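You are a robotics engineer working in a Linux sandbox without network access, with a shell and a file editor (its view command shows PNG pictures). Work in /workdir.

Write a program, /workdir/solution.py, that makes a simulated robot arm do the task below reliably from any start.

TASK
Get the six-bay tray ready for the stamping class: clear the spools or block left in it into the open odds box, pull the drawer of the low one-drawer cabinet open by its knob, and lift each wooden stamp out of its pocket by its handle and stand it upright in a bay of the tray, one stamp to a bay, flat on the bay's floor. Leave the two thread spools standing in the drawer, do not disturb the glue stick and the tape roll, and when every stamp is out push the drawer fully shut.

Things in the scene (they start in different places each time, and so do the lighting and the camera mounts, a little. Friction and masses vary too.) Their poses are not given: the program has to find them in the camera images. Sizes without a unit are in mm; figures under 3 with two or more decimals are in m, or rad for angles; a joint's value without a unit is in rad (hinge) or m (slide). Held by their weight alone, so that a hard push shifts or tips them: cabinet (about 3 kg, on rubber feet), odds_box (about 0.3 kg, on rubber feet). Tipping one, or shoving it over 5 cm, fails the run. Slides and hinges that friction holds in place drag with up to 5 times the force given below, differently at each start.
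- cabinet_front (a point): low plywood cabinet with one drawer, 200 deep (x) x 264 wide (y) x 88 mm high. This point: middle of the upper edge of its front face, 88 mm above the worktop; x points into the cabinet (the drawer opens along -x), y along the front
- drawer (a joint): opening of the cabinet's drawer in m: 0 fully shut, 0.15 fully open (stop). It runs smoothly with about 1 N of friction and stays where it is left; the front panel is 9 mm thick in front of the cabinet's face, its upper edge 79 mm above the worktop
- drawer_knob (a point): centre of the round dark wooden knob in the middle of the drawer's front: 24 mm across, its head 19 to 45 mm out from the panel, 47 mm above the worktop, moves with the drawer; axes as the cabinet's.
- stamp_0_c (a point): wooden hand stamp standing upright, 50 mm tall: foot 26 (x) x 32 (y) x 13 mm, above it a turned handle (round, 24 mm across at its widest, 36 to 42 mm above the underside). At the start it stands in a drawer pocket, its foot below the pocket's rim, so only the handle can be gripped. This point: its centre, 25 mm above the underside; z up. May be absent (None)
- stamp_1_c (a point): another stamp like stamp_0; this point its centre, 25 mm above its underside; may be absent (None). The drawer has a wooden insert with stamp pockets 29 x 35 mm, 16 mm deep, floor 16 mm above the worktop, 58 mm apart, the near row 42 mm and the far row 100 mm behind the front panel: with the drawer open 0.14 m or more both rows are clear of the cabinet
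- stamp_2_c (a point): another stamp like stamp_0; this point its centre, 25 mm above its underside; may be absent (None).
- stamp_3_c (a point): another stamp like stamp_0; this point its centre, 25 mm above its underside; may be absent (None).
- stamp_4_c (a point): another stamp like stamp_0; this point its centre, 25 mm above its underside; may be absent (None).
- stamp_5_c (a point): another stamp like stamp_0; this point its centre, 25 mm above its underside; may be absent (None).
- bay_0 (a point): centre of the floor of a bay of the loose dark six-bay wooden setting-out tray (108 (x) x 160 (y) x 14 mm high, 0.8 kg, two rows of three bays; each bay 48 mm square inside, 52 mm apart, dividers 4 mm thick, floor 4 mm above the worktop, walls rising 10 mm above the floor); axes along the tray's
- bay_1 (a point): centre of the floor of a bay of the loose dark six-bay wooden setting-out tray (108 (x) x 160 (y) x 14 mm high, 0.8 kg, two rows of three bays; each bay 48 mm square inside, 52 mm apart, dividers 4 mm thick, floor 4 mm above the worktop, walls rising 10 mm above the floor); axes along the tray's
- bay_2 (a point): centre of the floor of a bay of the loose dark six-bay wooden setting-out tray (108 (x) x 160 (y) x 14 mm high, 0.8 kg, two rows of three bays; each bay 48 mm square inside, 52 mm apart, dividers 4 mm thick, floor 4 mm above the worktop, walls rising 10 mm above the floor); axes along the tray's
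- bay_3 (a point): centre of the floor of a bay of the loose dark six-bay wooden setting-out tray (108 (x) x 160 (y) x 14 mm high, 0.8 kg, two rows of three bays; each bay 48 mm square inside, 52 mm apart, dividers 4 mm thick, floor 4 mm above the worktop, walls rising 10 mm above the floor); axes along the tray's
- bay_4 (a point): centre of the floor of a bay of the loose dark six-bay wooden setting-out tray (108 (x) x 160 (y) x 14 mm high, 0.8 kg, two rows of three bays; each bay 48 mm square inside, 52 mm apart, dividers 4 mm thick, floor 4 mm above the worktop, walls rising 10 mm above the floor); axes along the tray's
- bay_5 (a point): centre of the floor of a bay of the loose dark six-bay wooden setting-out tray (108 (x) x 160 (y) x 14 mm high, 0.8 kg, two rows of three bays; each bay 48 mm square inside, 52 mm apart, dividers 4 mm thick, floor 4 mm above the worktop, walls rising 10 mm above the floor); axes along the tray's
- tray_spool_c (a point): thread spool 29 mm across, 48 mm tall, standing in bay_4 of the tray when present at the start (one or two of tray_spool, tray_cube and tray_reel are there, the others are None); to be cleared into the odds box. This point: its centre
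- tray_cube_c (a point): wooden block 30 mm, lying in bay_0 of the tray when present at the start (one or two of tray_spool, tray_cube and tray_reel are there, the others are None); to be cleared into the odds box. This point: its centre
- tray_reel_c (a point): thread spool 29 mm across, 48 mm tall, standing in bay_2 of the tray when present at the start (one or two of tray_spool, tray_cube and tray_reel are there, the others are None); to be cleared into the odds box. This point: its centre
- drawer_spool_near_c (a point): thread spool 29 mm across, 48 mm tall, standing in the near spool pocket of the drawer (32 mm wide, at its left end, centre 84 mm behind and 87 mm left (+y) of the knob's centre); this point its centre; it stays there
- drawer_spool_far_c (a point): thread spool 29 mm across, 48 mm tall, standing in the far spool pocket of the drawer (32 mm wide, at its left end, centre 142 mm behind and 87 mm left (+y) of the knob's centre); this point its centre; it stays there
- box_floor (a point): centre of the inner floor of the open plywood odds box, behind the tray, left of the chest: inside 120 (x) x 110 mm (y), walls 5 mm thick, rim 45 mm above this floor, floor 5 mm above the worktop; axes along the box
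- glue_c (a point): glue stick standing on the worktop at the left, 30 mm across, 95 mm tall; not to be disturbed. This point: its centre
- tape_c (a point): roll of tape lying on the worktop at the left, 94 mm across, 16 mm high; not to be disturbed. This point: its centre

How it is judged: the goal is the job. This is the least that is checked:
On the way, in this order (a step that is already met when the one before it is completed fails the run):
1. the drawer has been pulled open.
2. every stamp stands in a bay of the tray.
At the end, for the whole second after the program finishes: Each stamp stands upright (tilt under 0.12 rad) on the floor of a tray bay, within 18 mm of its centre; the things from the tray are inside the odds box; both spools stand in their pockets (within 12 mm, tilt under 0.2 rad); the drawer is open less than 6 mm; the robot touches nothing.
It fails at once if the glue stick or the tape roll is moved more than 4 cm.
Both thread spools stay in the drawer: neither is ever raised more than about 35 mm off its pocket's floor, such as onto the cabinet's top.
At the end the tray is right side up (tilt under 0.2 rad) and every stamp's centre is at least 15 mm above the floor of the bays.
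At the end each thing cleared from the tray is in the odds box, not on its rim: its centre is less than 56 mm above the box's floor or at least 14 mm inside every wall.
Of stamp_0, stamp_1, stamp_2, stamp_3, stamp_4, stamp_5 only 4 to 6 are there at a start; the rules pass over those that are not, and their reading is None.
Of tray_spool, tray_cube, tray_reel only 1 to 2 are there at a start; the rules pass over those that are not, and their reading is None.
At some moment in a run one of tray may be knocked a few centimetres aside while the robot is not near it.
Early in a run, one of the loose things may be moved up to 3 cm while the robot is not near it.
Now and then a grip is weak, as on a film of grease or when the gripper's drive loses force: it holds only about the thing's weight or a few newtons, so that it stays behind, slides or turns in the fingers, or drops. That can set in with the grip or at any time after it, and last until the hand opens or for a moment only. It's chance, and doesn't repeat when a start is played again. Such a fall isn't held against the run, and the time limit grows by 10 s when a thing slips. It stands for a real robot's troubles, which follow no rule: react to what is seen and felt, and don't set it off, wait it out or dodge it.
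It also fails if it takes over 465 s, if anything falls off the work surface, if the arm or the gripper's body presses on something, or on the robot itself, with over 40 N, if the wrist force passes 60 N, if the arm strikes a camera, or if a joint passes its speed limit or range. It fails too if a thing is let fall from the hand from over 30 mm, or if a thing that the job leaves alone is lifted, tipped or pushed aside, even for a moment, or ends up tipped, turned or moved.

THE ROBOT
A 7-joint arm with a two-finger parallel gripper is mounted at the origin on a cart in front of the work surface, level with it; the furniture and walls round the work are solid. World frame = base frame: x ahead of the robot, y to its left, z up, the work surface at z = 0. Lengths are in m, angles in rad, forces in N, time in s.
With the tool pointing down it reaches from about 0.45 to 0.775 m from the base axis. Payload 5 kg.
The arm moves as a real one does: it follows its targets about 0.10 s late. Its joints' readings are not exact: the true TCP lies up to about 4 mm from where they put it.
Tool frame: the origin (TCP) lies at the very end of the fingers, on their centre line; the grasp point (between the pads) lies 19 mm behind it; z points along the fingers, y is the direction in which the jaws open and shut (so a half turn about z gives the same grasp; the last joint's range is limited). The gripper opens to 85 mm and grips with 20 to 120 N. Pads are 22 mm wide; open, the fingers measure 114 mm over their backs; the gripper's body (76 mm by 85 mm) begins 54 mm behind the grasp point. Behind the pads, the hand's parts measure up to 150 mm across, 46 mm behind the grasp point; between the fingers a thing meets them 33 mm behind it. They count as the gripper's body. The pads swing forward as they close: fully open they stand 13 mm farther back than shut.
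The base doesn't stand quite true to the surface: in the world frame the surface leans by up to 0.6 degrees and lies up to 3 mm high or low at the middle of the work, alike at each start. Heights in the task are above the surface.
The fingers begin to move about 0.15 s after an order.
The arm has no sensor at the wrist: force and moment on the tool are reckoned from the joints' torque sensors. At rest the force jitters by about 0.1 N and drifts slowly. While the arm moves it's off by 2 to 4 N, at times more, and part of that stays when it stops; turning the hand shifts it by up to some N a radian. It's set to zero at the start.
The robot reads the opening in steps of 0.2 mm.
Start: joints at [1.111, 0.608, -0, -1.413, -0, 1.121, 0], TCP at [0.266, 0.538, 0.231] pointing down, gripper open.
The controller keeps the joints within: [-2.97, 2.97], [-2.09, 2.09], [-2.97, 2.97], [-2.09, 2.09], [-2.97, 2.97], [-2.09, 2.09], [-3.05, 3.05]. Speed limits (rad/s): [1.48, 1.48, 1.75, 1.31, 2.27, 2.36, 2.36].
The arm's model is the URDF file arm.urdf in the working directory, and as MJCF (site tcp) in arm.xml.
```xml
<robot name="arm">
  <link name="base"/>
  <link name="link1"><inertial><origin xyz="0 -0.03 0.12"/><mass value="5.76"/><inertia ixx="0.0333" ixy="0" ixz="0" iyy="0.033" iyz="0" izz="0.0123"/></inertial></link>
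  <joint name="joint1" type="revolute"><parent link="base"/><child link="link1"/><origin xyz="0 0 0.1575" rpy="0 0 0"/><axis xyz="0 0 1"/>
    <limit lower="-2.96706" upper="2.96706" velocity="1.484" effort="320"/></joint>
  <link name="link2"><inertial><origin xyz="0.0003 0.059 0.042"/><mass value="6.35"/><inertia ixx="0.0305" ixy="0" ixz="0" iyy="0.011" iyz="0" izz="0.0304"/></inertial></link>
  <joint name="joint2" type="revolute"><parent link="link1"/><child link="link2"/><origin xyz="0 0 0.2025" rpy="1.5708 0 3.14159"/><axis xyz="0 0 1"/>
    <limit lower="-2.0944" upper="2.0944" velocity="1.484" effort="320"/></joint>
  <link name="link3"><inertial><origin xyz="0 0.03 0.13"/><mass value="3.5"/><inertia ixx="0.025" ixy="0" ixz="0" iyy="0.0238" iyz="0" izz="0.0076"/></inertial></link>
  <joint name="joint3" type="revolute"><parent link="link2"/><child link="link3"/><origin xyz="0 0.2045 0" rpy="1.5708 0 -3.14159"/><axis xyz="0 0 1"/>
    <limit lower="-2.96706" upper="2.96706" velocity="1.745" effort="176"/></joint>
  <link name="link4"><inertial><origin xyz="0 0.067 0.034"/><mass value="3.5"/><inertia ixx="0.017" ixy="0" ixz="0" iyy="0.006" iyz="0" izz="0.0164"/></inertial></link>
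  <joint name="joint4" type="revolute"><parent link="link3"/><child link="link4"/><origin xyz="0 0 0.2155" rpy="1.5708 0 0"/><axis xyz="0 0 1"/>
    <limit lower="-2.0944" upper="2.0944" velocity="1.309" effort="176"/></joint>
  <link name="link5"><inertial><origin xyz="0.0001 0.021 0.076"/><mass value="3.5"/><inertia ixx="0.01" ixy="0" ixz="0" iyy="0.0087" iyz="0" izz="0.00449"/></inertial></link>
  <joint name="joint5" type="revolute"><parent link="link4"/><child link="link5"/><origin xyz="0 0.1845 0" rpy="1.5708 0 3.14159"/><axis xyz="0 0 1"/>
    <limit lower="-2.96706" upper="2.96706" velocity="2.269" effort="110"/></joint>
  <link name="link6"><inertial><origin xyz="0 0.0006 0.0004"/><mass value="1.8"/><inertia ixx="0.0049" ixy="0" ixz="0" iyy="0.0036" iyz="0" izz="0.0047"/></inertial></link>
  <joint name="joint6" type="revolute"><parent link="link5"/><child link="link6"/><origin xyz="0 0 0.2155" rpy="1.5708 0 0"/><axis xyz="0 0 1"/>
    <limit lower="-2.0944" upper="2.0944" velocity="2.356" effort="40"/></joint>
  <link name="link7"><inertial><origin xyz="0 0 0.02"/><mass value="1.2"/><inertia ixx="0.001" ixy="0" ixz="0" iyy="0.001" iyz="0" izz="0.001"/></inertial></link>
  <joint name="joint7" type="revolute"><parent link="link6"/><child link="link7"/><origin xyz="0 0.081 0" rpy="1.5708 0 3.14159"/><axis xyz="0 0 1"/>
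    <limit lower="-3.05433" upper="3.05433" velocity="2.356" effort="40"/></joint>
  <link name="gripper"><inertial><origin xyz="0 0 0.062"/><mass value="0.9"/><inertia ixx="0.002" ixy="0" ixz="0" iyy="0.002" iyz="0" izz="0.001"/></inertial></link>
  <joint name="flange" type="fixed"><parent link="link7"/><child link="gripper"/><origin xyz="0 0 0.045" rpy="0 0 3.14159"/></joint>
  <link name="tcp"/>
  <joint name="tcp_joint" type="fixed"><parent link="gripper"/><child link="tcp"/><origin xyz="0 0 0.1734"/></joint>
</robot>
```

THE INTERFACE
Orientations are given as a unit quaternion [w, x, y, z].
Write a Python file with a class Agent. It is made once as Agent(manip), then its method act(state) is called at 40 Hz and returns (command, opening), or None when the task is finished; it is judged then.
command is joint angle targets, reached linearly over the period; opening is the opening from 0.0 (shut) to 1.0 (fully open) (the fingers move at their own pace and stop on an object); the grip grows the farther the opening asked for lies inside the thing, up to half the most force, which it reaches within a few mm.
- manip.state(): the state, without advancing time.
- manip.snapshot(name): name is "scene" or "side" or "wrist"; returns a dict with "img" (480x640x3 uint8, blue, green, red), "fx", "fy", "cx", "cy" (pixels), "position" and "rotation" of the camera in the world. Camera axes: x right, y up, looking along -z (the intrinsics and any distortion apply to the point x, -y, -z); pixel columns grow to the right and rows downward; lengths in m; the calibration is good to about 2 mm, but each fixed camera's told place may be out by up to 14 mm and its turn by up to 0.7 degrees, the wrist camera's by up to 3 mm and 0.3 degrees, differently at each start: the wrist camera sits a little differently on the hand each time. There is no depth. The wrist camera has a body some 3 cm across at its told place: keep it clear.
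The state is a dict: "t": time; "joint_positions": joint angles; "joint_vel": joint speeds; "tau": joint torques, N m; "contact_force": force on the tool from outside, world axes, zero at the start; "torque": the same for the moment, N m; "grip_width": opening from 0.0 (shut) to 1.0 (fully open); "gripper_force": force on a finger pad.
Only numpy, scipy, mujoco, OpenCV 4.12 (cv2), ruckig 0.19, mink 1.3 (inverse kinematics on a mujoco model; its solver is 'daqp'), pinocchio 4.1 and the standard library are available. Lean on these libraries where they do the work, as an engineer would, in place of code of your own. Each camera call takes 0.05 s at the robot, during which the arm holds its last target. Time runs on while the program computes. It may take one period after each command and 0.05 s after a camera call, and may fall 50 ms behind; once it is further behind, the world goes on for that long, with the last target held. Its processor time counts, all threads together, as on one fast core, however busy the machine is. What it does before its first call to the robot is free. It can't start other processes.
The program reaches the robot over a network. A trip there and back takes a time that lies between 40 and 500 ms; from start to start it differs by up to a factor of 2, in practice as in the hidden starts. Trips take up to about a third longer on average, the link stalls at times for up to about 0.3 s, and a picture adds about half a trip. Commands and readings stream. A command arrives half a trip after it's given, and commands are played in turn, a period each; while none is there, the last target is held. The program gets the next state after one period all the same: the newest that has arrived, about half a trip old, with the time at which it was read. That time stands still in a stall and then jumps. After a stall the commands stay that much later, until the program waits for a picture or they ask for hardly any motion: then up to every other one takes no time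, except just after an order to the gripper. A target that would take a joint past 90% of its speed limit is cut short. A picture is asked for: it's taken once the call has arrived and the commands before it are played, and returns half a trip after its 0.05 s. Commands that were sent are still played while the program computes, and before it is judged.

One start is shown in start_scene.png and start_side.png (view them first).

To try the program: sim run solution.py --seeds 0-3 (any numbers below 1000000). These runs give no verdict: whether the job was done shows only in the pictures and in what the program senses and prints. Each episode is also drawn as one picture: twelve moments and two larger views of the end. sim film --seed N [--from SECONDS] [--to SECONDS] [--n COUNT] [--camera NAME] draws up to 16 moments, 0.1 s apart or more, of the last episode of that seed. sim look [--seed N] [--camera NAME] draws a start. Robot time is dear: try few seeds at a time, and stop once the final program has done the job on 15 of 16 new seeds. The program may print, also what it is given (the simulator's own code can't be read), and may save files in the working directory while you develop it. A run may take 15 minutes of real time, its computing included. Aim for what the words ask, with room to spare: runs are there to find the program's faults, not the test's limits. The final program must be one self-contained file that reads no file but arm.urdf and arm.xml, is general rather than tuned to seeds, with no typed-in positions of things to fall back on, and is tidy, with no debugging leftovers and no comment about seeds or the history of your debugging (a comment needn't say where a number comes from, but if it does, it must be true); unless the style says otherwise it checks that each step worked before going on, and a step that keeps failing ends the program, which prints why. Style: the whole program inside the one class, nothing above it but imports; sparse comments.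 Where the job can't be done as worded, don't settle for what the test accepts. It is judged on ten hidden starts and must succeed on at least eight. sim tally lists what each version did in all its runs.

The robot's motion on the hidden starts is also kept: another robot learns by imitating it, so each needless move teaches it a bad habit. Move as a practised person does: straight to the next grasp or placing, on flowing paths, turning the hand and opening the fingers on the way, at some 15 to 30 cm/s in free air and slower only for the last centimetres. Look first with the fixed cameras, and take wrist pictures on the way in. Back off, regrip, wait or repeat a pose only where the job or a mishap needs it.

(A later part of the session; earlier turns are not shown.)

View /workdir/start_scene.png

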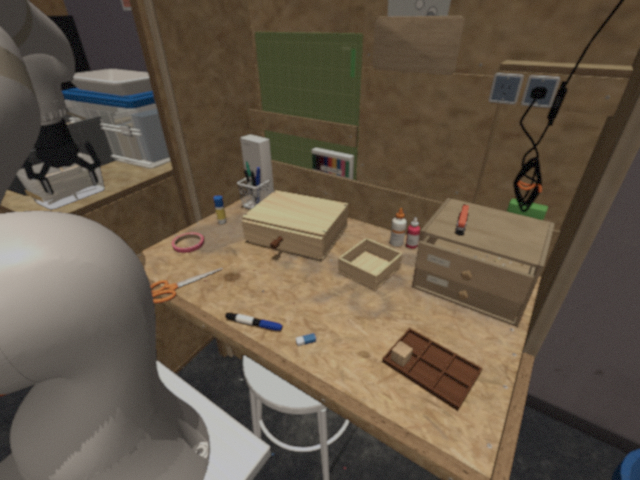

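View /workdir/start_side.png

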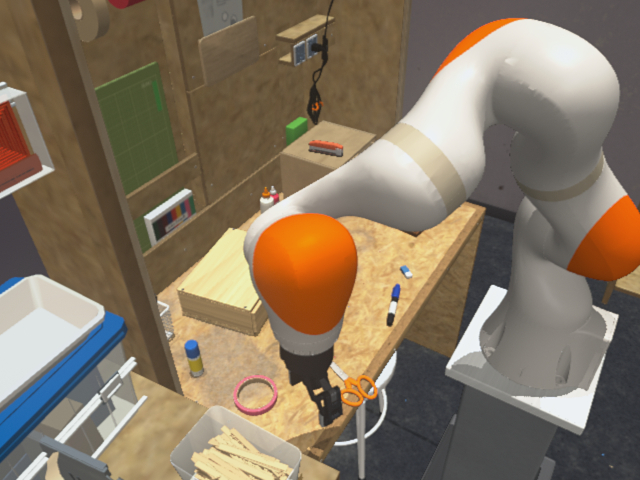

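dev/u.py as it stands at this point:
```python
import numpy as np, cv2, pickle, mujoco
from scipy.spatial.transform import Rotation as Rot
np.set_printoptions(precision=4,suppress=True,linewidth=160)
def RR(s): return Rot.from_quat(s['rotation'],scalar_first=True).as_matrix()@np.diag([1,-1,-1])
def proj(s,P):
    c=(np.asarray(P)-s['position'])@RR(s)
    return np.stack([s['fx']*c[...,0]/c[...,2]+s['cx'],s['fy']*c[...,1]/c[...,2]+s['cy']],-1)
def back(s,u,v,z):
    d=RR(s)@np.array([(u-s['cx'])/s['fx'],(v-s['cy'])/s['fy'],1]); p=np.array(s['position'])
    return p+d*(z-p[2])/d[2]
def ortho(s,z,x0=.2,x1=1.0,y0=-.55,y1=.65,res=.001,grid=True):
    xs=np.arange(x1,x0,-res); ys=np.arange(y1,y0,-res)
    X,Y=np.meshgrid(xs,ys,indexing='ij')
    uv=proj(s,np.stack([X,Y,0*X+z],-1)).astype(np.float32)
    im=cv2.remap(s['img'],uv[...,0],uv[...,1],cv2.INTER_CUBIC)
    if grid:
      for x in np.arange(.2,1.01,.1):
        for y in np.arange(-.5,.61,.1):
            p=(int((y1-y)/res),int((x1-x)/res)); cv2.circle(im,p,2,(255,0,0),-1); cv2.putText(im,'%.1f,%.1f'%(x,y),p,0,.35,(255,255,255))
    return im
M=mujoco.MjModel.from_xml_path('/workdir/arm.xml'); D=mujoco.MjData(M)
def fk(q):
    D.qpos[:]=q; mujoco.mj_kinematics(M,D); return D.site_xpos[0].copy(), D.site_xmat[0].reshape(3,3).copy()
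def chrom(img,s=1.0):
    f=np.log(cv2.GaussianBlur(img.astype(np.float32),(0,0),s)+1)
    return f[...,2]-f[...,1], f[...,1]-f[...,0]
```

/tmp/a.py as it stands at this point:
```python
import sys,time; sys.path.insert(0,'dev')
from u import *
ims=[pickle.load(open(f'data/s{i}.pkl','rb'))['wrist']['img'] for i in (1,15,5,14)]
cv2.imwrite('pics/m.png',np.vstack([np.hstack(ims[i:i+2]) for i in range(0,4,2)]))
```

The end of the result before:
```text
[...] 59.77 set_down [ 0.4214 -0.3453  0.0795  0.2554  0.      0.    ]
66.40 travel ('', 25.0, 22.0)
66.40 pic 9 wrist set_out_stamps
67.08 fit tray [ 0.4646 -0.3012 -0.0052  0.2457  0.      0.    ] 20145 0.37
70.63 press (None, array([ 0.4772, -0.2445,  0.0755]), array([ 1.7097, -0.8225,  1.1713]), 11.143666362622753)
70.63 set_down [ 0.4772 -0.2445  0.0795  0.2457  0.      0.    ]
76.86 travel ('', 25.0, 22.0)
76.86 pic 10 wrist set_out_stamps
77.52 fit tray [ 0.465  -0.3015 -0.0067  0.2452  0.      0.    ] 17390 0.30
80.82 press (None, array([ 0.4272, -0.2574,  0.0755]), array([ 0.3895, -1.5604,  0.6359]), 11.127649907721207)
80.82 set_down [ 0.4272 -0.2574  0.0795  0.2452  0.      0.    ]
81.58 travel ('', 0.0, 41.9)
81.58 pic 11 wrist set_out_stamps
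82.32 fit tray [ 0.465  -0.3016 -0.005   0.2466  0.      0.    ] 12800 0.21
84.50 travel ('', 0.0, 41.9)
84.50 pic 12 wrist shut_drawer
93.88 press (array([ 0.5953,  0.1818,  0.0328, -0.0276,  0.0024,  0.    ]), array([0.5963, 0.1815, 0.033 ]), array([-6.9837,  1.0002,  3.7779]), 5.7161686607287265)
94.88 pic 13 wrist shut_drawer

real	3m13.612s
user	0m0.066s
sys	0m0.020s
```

```bash
cd /workdir; cat >> dev/u.py <<'E'
def pic(seed,n): return pickle.load(open(f'/workdir/data/r{seed}/{n:03d}.pkl','rb'))
def trace(seed): return np.fromfile(f'/workdir/data/r{seed}/trace.bin').reshape(-1,16)
def mont(ims,c=4,f=.75,fn='m'):
    ims=[cv2.resize(i,None,fx=f,fy=f,interpolation=cv2.INTER_AREA) for i in ims]
    while len(ims)%c: ims.append(0*ims[0])
    cv2.imwrite(f'/workdir/pics/{fn}.png',np.vstack([np.hstack(ims[i:i+c]) for i in range(0,len(ims),c)]))
E
cat > /tmp/a.py <<'E'
import sys,time; sys.path.insert(0,'dev')
from u import *
mont([cv2.putText(pic(s,n)['img'].copy(),f'{s}/{n}',(5,25),0,.8,(255,0,0),2) for s,n in [(10,1),(10,3),(10,4),(10,6),(10,11),(10,12),(10,13),(11,1),(11,4),(11,5),(11,6),(11,9),(12,1),(12,5),(12,6),(12,11)]])
T=trace(10)
for r in T[(T[:,0]>21.4)&(T[:,0]<29)][::5]: print('%.2f'%r[0],r[1:4],r[7]*1000,r[8:11],r[11:14].round(1),(r[14]*1000).round(1),r[15].round(1))
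E
python /tmp/a.py; grep -v travel data/r11/log.txt
```

View /workdir/pics/m.png

```text
21.43 [0.5546 0.1548 0.12  ] 42.0 [0.4759 0.1847 0.1077] [ 0.1  1.6 -0.4] 41.9 0.0
21.52 [0.5579 0.1536 0.12  ] 42.0 [0.4815 0.1826 0.1169] [-1.3  2.9  0.2] 41.9 0.0
22.42 [0.5579 0.1524 0.1197] 42.0 [0.5579 0.1536 0.12  ] [-0.3  1.3  0.2] 41.9 0.0
22.53 [0.5576 0.1417 0.1169] 42.0 [0.5579 0.1536 0.12  ] [-0.4  1.3  0.3] 41.9 0.0
22.64 [0.557  0.1211 0.1116] 42.0 [0.5579 0.1536 0.12  ] [-0.3  1.2  0.3] 41.9 0.0
22.77 [0.5565 0.1026 0.1056] 42.0 [0.5579 0.1536 0.12  ] [-0.4  1.3  0.2] 41.9 0.0
22.87 [0.5563 0.0958 0.093 ] 42.0 [0.5579 0.1535 0.12  ] [-0.4  1.5  0.4] 41.9 0.0
23.04 [0.5563 0.0956 0.0744] 42.0 [0.5577 0.1477 0.1184] [0.5 3.6 1. ] 41.9 0.0
23.11 [0.5563 0.0956 0.0611] 42.0 [0.5576 0.1402 0.1165] [0.9 4.2 0.7] 41.9 0.0
23.23 [0.5563 0.0956 0.0535] 42.0 [0.5571 0.1203 0.1114] [ 0.2  2.3 -0.7] 41.9 0.0
23.40 [0.5563 0.0956 0.044 ] 42.0 [0.5566 0.1007 0.1028] [1.  1.4 2.6] 41.9 0.0
23.50 [0.5563 0.0956 0.041 ] 42.0 [0.5566 0.0964 0.0917] [0.7 0.8 2.2] 41.9 0.0
23.64 [0.5563 0.0956 0.041 ] 21.6 [0.5563 0.0956 0.0719] [1.5 1.2 0.3] 41.9 0.0
23.80 [0.5563 0.0956 0.041 ] 21.6 [0.5562 0.0956 0.0587] [1.8 1.4 0.6] 41.9 0.0
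23.93 [0.5563 0.0956 0.041 ] 21.6 [0.5564 0.0956 0.0515] [1.7 1.1 1.4] 41.9 0.0
23.98 [0.5563 0.0956 0.0433] 21.6 [0.5563 0.0956 0.0473] [0.5 2.  1.5] 41.9 0.0
24.12 [0.5563 0.0956 0.0571] 21.6 [0.5562 0.0956 0.0416] [1.  0.5 0.6] 41.9 0.0
24.25 [0.5563 0.0956 0.0821] 21.6 [0.5563 0.0956 0.041 ] [1.1 0.9 0.8] 37.4 0.0
24.38 [0.5563 0.0954 0.1063] 21.6 [0.5563 0.0956 0.041 ] [0.4 0.8 4.7] 22.2 24.3
24.49 [0.5554 0.0896 0.1185] 21.6 [0.5563 0.0956 0.0411] [0.6 0.9 3.1] 22.0 25.1
24.67 [0.5524 0.0705 0.12  ] 21.6 [0.5561 0.0955 0.0471] [ 0.9  1.3 -2.4] 22.0 25.0
24.79 [0.5476 0.0393 0.12  ] 21.6 [0.5561 0.0956 0.0649] [ 0.9  2.1 -2.6] 22.0 25.0
24.91 [0.5424 0.0049 0.12  ] 21.6 [0.5564 0.0956 0.0883] [-0.1  1.5 -1.4] 22.0 25.0
25.03 [ 0.5371 -0.0294  0.12  ] 21.6 [0.5564 0.0945 0.1093] [1.8 2.2 1.1] 22.0 25.0
25.12 [ 0.5318 -0.0637  0.12  ] 21.6 [0.5554 0.0889 0.1171] [ 1.4  5.2 -1.1] 22.0 25.0
25.29 [ 0.5265 -0.098   0.12  ] 21.6 [0.5511 0.061  0.1199] [ 2.3  4.  -1.4] 22.0 25.0
25.40 [ 0.5213 -0.1323  0.12  ] 21.6 [0.5469 0.0332 0.12  ] [ 1.   2.7 -0.9] 22.0 25.0
25.42 [ 0.516  -0.1666  0.12  ] 21.6 [0.5462 0.0286 0.12  ] [ 0.7  2.8 -1.1] 22.0 25.0
25.54 [ 0.5107 -0.2009  0.12  ] 21.6 [ 0.541  -0.0055  0.12  ] [ 2.4  2.4 -2.3] 22.0 25.0
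25.80 [ 0.5054 -0.2352  0.12  ] 21.6 [ 0.5301 -0.0764  0.12  ] [ 0.3  2.7 -0.2] 22.0 25.0
25.89 [ 0.5002 -0.2696  0.12  ] 21.6 [ 0.5262 -0.1016  0.12  ] [ 1.5  3.3 -1.1] 22.0 25.0
26.01 [ 0.4949 -0.3039  0.12  ] 21.6 [ 0.5213 -0.1336  0.12  ] [ 0.6  1.8 -0.1] 22.0 25.0
26.14 [ 0.4896 -0.338   0.12  ] 21.6 [ 0.5157 -0.1702  0.12  ] [ 0.7  2.5 -0.4] 22.0 25.0
26.27 [ 0.4854 -0.3659  0.12  ] 21.6 [ 0.5104 -0.2045  0.12  ] [ 1.4  2.1 -1.1] 22.0 25.0
26.42 [ 0.4831 -0.3804  0.12  ] 21.6 [ 0.5041 -0.2456  0.12  ] [ 0.4  2.8 -0.3] 22.0 25.0
26.54 [ 0.4827 -0.3831  0.12  ] 21.6 [ 0.4988 -0.2799  0.12  ] [ 1.5  2.7 -0.6] 22.0 25.0
27.27 [ 0.4828 -0.383   0.1188] 21.6 [ 0.4827 -0.3831  0.12  ] [ 0.9  2.5 -0.2] 22.0 25.0
27.49 [ 0.4836 -0.382   0.1109] 21.6 [ 0.4827 -0.3831  0.12  ] [ 0.9  2.6 -0.1] 22.0 25.0
27.62 [ 0.4841 -0.3813  0.0991] 21.6 [ 0.4827 -0.3831  0.12  ] [ 0.9  2.5 -0.2] 22.0 25.0
27.73 [ 0.4841 -0.3813  0.0804] 21.6 [ 0.4827 -0.3831  0.12  ] [ 0.9  2.5 -0. ] 22.0 25.0
27.86 [ 0.4841 -0.3813  0.0585] 21.6 [ 0.4829 -0.383   0.1186] [0.8 1.6 1. ] 22.0 25.0
27.93 [ 0.4841 -0.3813  0.0454] 21.6 [ 0.4832 -0.3826  0.115 ] [1.1 1.9 0.1] 22.0 25.0
27.93 [ 0.4841 -0.3813  0.0367] 21.6 [ 0.4832 -0.3826  0.115 ] [1.1 1.9 0.1] 22.0 25.0
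28.22 [ 0.4841 -0.3813  0.0278] 22.9 [ 0.4842 -0.3814  0.0936] [0.7 0.3 2.1] 22.0 25.0
28.34 [ 0.4841 -0.3813  0.0261] 22.9 [ 0.4839 -0.3811  0.0818] [-0.3  1.4 -0.4] 22.0 25.0
28.49 [ 0.4841 -0.3813  0.0261] 42.0 [ 0.4844 -0.3815  0.0708] [0.2 1.1 2.3] 22.0 25.0
28.56 [ 0.4841 -0.3813  0.0263] 42.0 [ 0.4842 -0.3813  0.0607] [ 1.   1.8 -0. ] 22.0 25.0
28.72 [ 0.4841 -0.3813  0.0323] 42.0 [ 0.4841 -0.3812  0.0443] [ 0.3  2.  -0.5] 22.0 25.0
28.87 [ 0.4841 -0.3813  0.0515] 42.0 [ 0.4841 -0.3813  0.0331] [ 0.5  1.3 -0.9] 22.0 25.0
28.99 [ 0.4841 -0.3813  0.0777] 42.0 [ 0.4843 -0.3812  0.0277] [-3.5  6.3 24.9] 22.9 12.3
0.00 pic 0 scene survey
0.35 find_rim ('odds box', array([ 0.642, -0.087,  0.   ,  0.   ,  0.   ,  0.   ]))
0.35 find_rim ('cabinet', array([ 0.6766,  0.1891,  0.    , -0.04  ,  0.    ,  0.    ]))
0.35 fit tray [ 0.419  -0.26    0.     -0.3068  0.      0.    ] 1752 0.46
4.00 pic 1 wrist clear_tray
4.73 fit tray [ 0.4279 -0.2619 -0.0044 -0.3144  0.      0.    ] 39118 0.74
4.73 fit block [ 0.4494 -0.2711  0.0146 -0.3249  0.      0.    ] 2547 0.71
4.73 fit spool [ 0.4509 -0.2708  0.0236 -0.3144  0.      0.    ] 2970 0.97
4.73 fit block [ 0.4183 -0.2038  0.0146 -0.3806  0.      0.    ] 3485 0.93
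4.73 fit spool [ 0.4259 -0.2107  0.0236 -0.3144  0.      0.    ] 1790 0.53
8.43 pic 2 wrist clear_tray
8.99 find_rim ('odds box', array([ 0.663 , -0.0859,  0.    , -0.02  ,  0.    ,  0.    ]))
12.47 press (array([ 0.681 , -0.0863,  0.0204, -0.02  , -0.    ,  0.    ]), array([ 0.681 , -0.0863,  0.0194]), array([-0.5662,  0.4221,  4.9694]), 30.359882712364197)
12.47 set_down [ 0.681  -0.0863  0.0206 -0.02    0.      0.    ]
14.88 pic 3 wrist clear_tray
15.36 fit tray [ 0.4275 -0.2614 -0.0042 -0.3123  0.      0.    ] 44883 0.85
15.36 fit block [ 0.4175 -0.2032  0.0148 -0.3848  0.      0.    ] 3542 0.92
15.36 fit spool [ 0.4271 -0.2108  0.0238 -0.3123  0.      0.    ] 1652 0.47
19.02 pic 4 wrist clear_tray
19.63 find_rim ('odds box', array([ 0.663 , -0.0859,  0.    , -0.04  ,  0.    ,  0.    ]))
23.06 press (array([ 0.637 , -0.0849,  0.0167, -0.04  ,  0.    ,  0.    ]), array([ 0.637 , -0.0849,  0.0157]), array([0.7073, 0.3571, 5.4051]), 36.384172439575195)
23.06 set_down [ 0.637  -0.0849  0.0168 -0.04    0.      0.    ]
25.27 pic 5 wrist open_drawer
25.86 calibrate [ 0.0018  0.0029 -0.    ]
25.86 fit knob [ 0.5602  0.2107  0.047  -0.04    0.      0.    ] 3465 0.91
25.86 fit knob [ 0.5604  0.2109  0.047  -0.06    0.      0.    ] 3450 0.90
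30.38 pic 6 wrist set_out_stamps
35.09 pic 7 wrist set_out_stamps
35.73 fit tray [ 0.4165 -0.2238 -0.0094 -0.314   0.      0.    ] 38670 0.88
37.42 press (array([ 0.4253, -0.2813,  0.0283, -0.3139, -0.0001,  0.    ]), array([ 0.4252, -0.2813,  0.0226]), array([-0.6206,  2.8206, 26.0815]), 12.713040422822814)
37.42 set_down [ 0.4252 -0.2813  0.0196 -0.314   0.      0.    ]
43.40 pic 8 wrist set_out_stamps
43.96 fit tray [ 0.4175 -0.2278 -0.005  -0.3132  0.      0.    ] 50943 0.85
45.55 press (array([ 0.3767, -0.2692,  0.0289, -0.3131,  0.0001,  0.    ]), array([ 0.3767, -0.2692,  0.0283]), array([-1.6957,  2.4707, 21.6872]), 12.051944369450212)
45.55 set_down [ 0.3767 -0.2692  0.0283 -0.3132  0.      0.    ]
51.61 pic 9 wrist set_out_stamps
52.27 fit tray [ 0.4167 -0.2267 -0.005  -0.313   0.      0.    ] 19110 0.41
53.82 press (array([ 0.4414, -0.2347,  0.0291, -0.313 ,  0.0001,  0.    ]), array([ 0.4415, -0.2347,  0.0289]), array([-0.3109,  1.6841,  7.0062]), 11.436214899003971)
53.82 set_down [ 0.4415 -0.2347  0.0289 -0.313   0.      0.    ]
62.30 pic 10 wrist set_out_stamps
62.89 fit tray [ 0.417  -0.2276 -0.004  -0.3152  0.      0.    ] 34762 0.58
64.60 press (array([ 0.3923, -0.2195,  0.0292, -0.3152,  0.0001,  0.    ]), array([ 0.3923, -0.2196,  0.0288]), array([-0.8026,  2.9366,  5.1762]), 11.430464132863563)
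64.60 set_down [ 0.3923 -0.2196  0.0291 -0.3152  0.      0.    ]
69.46 pic 11 wrist set_out_stamps
```

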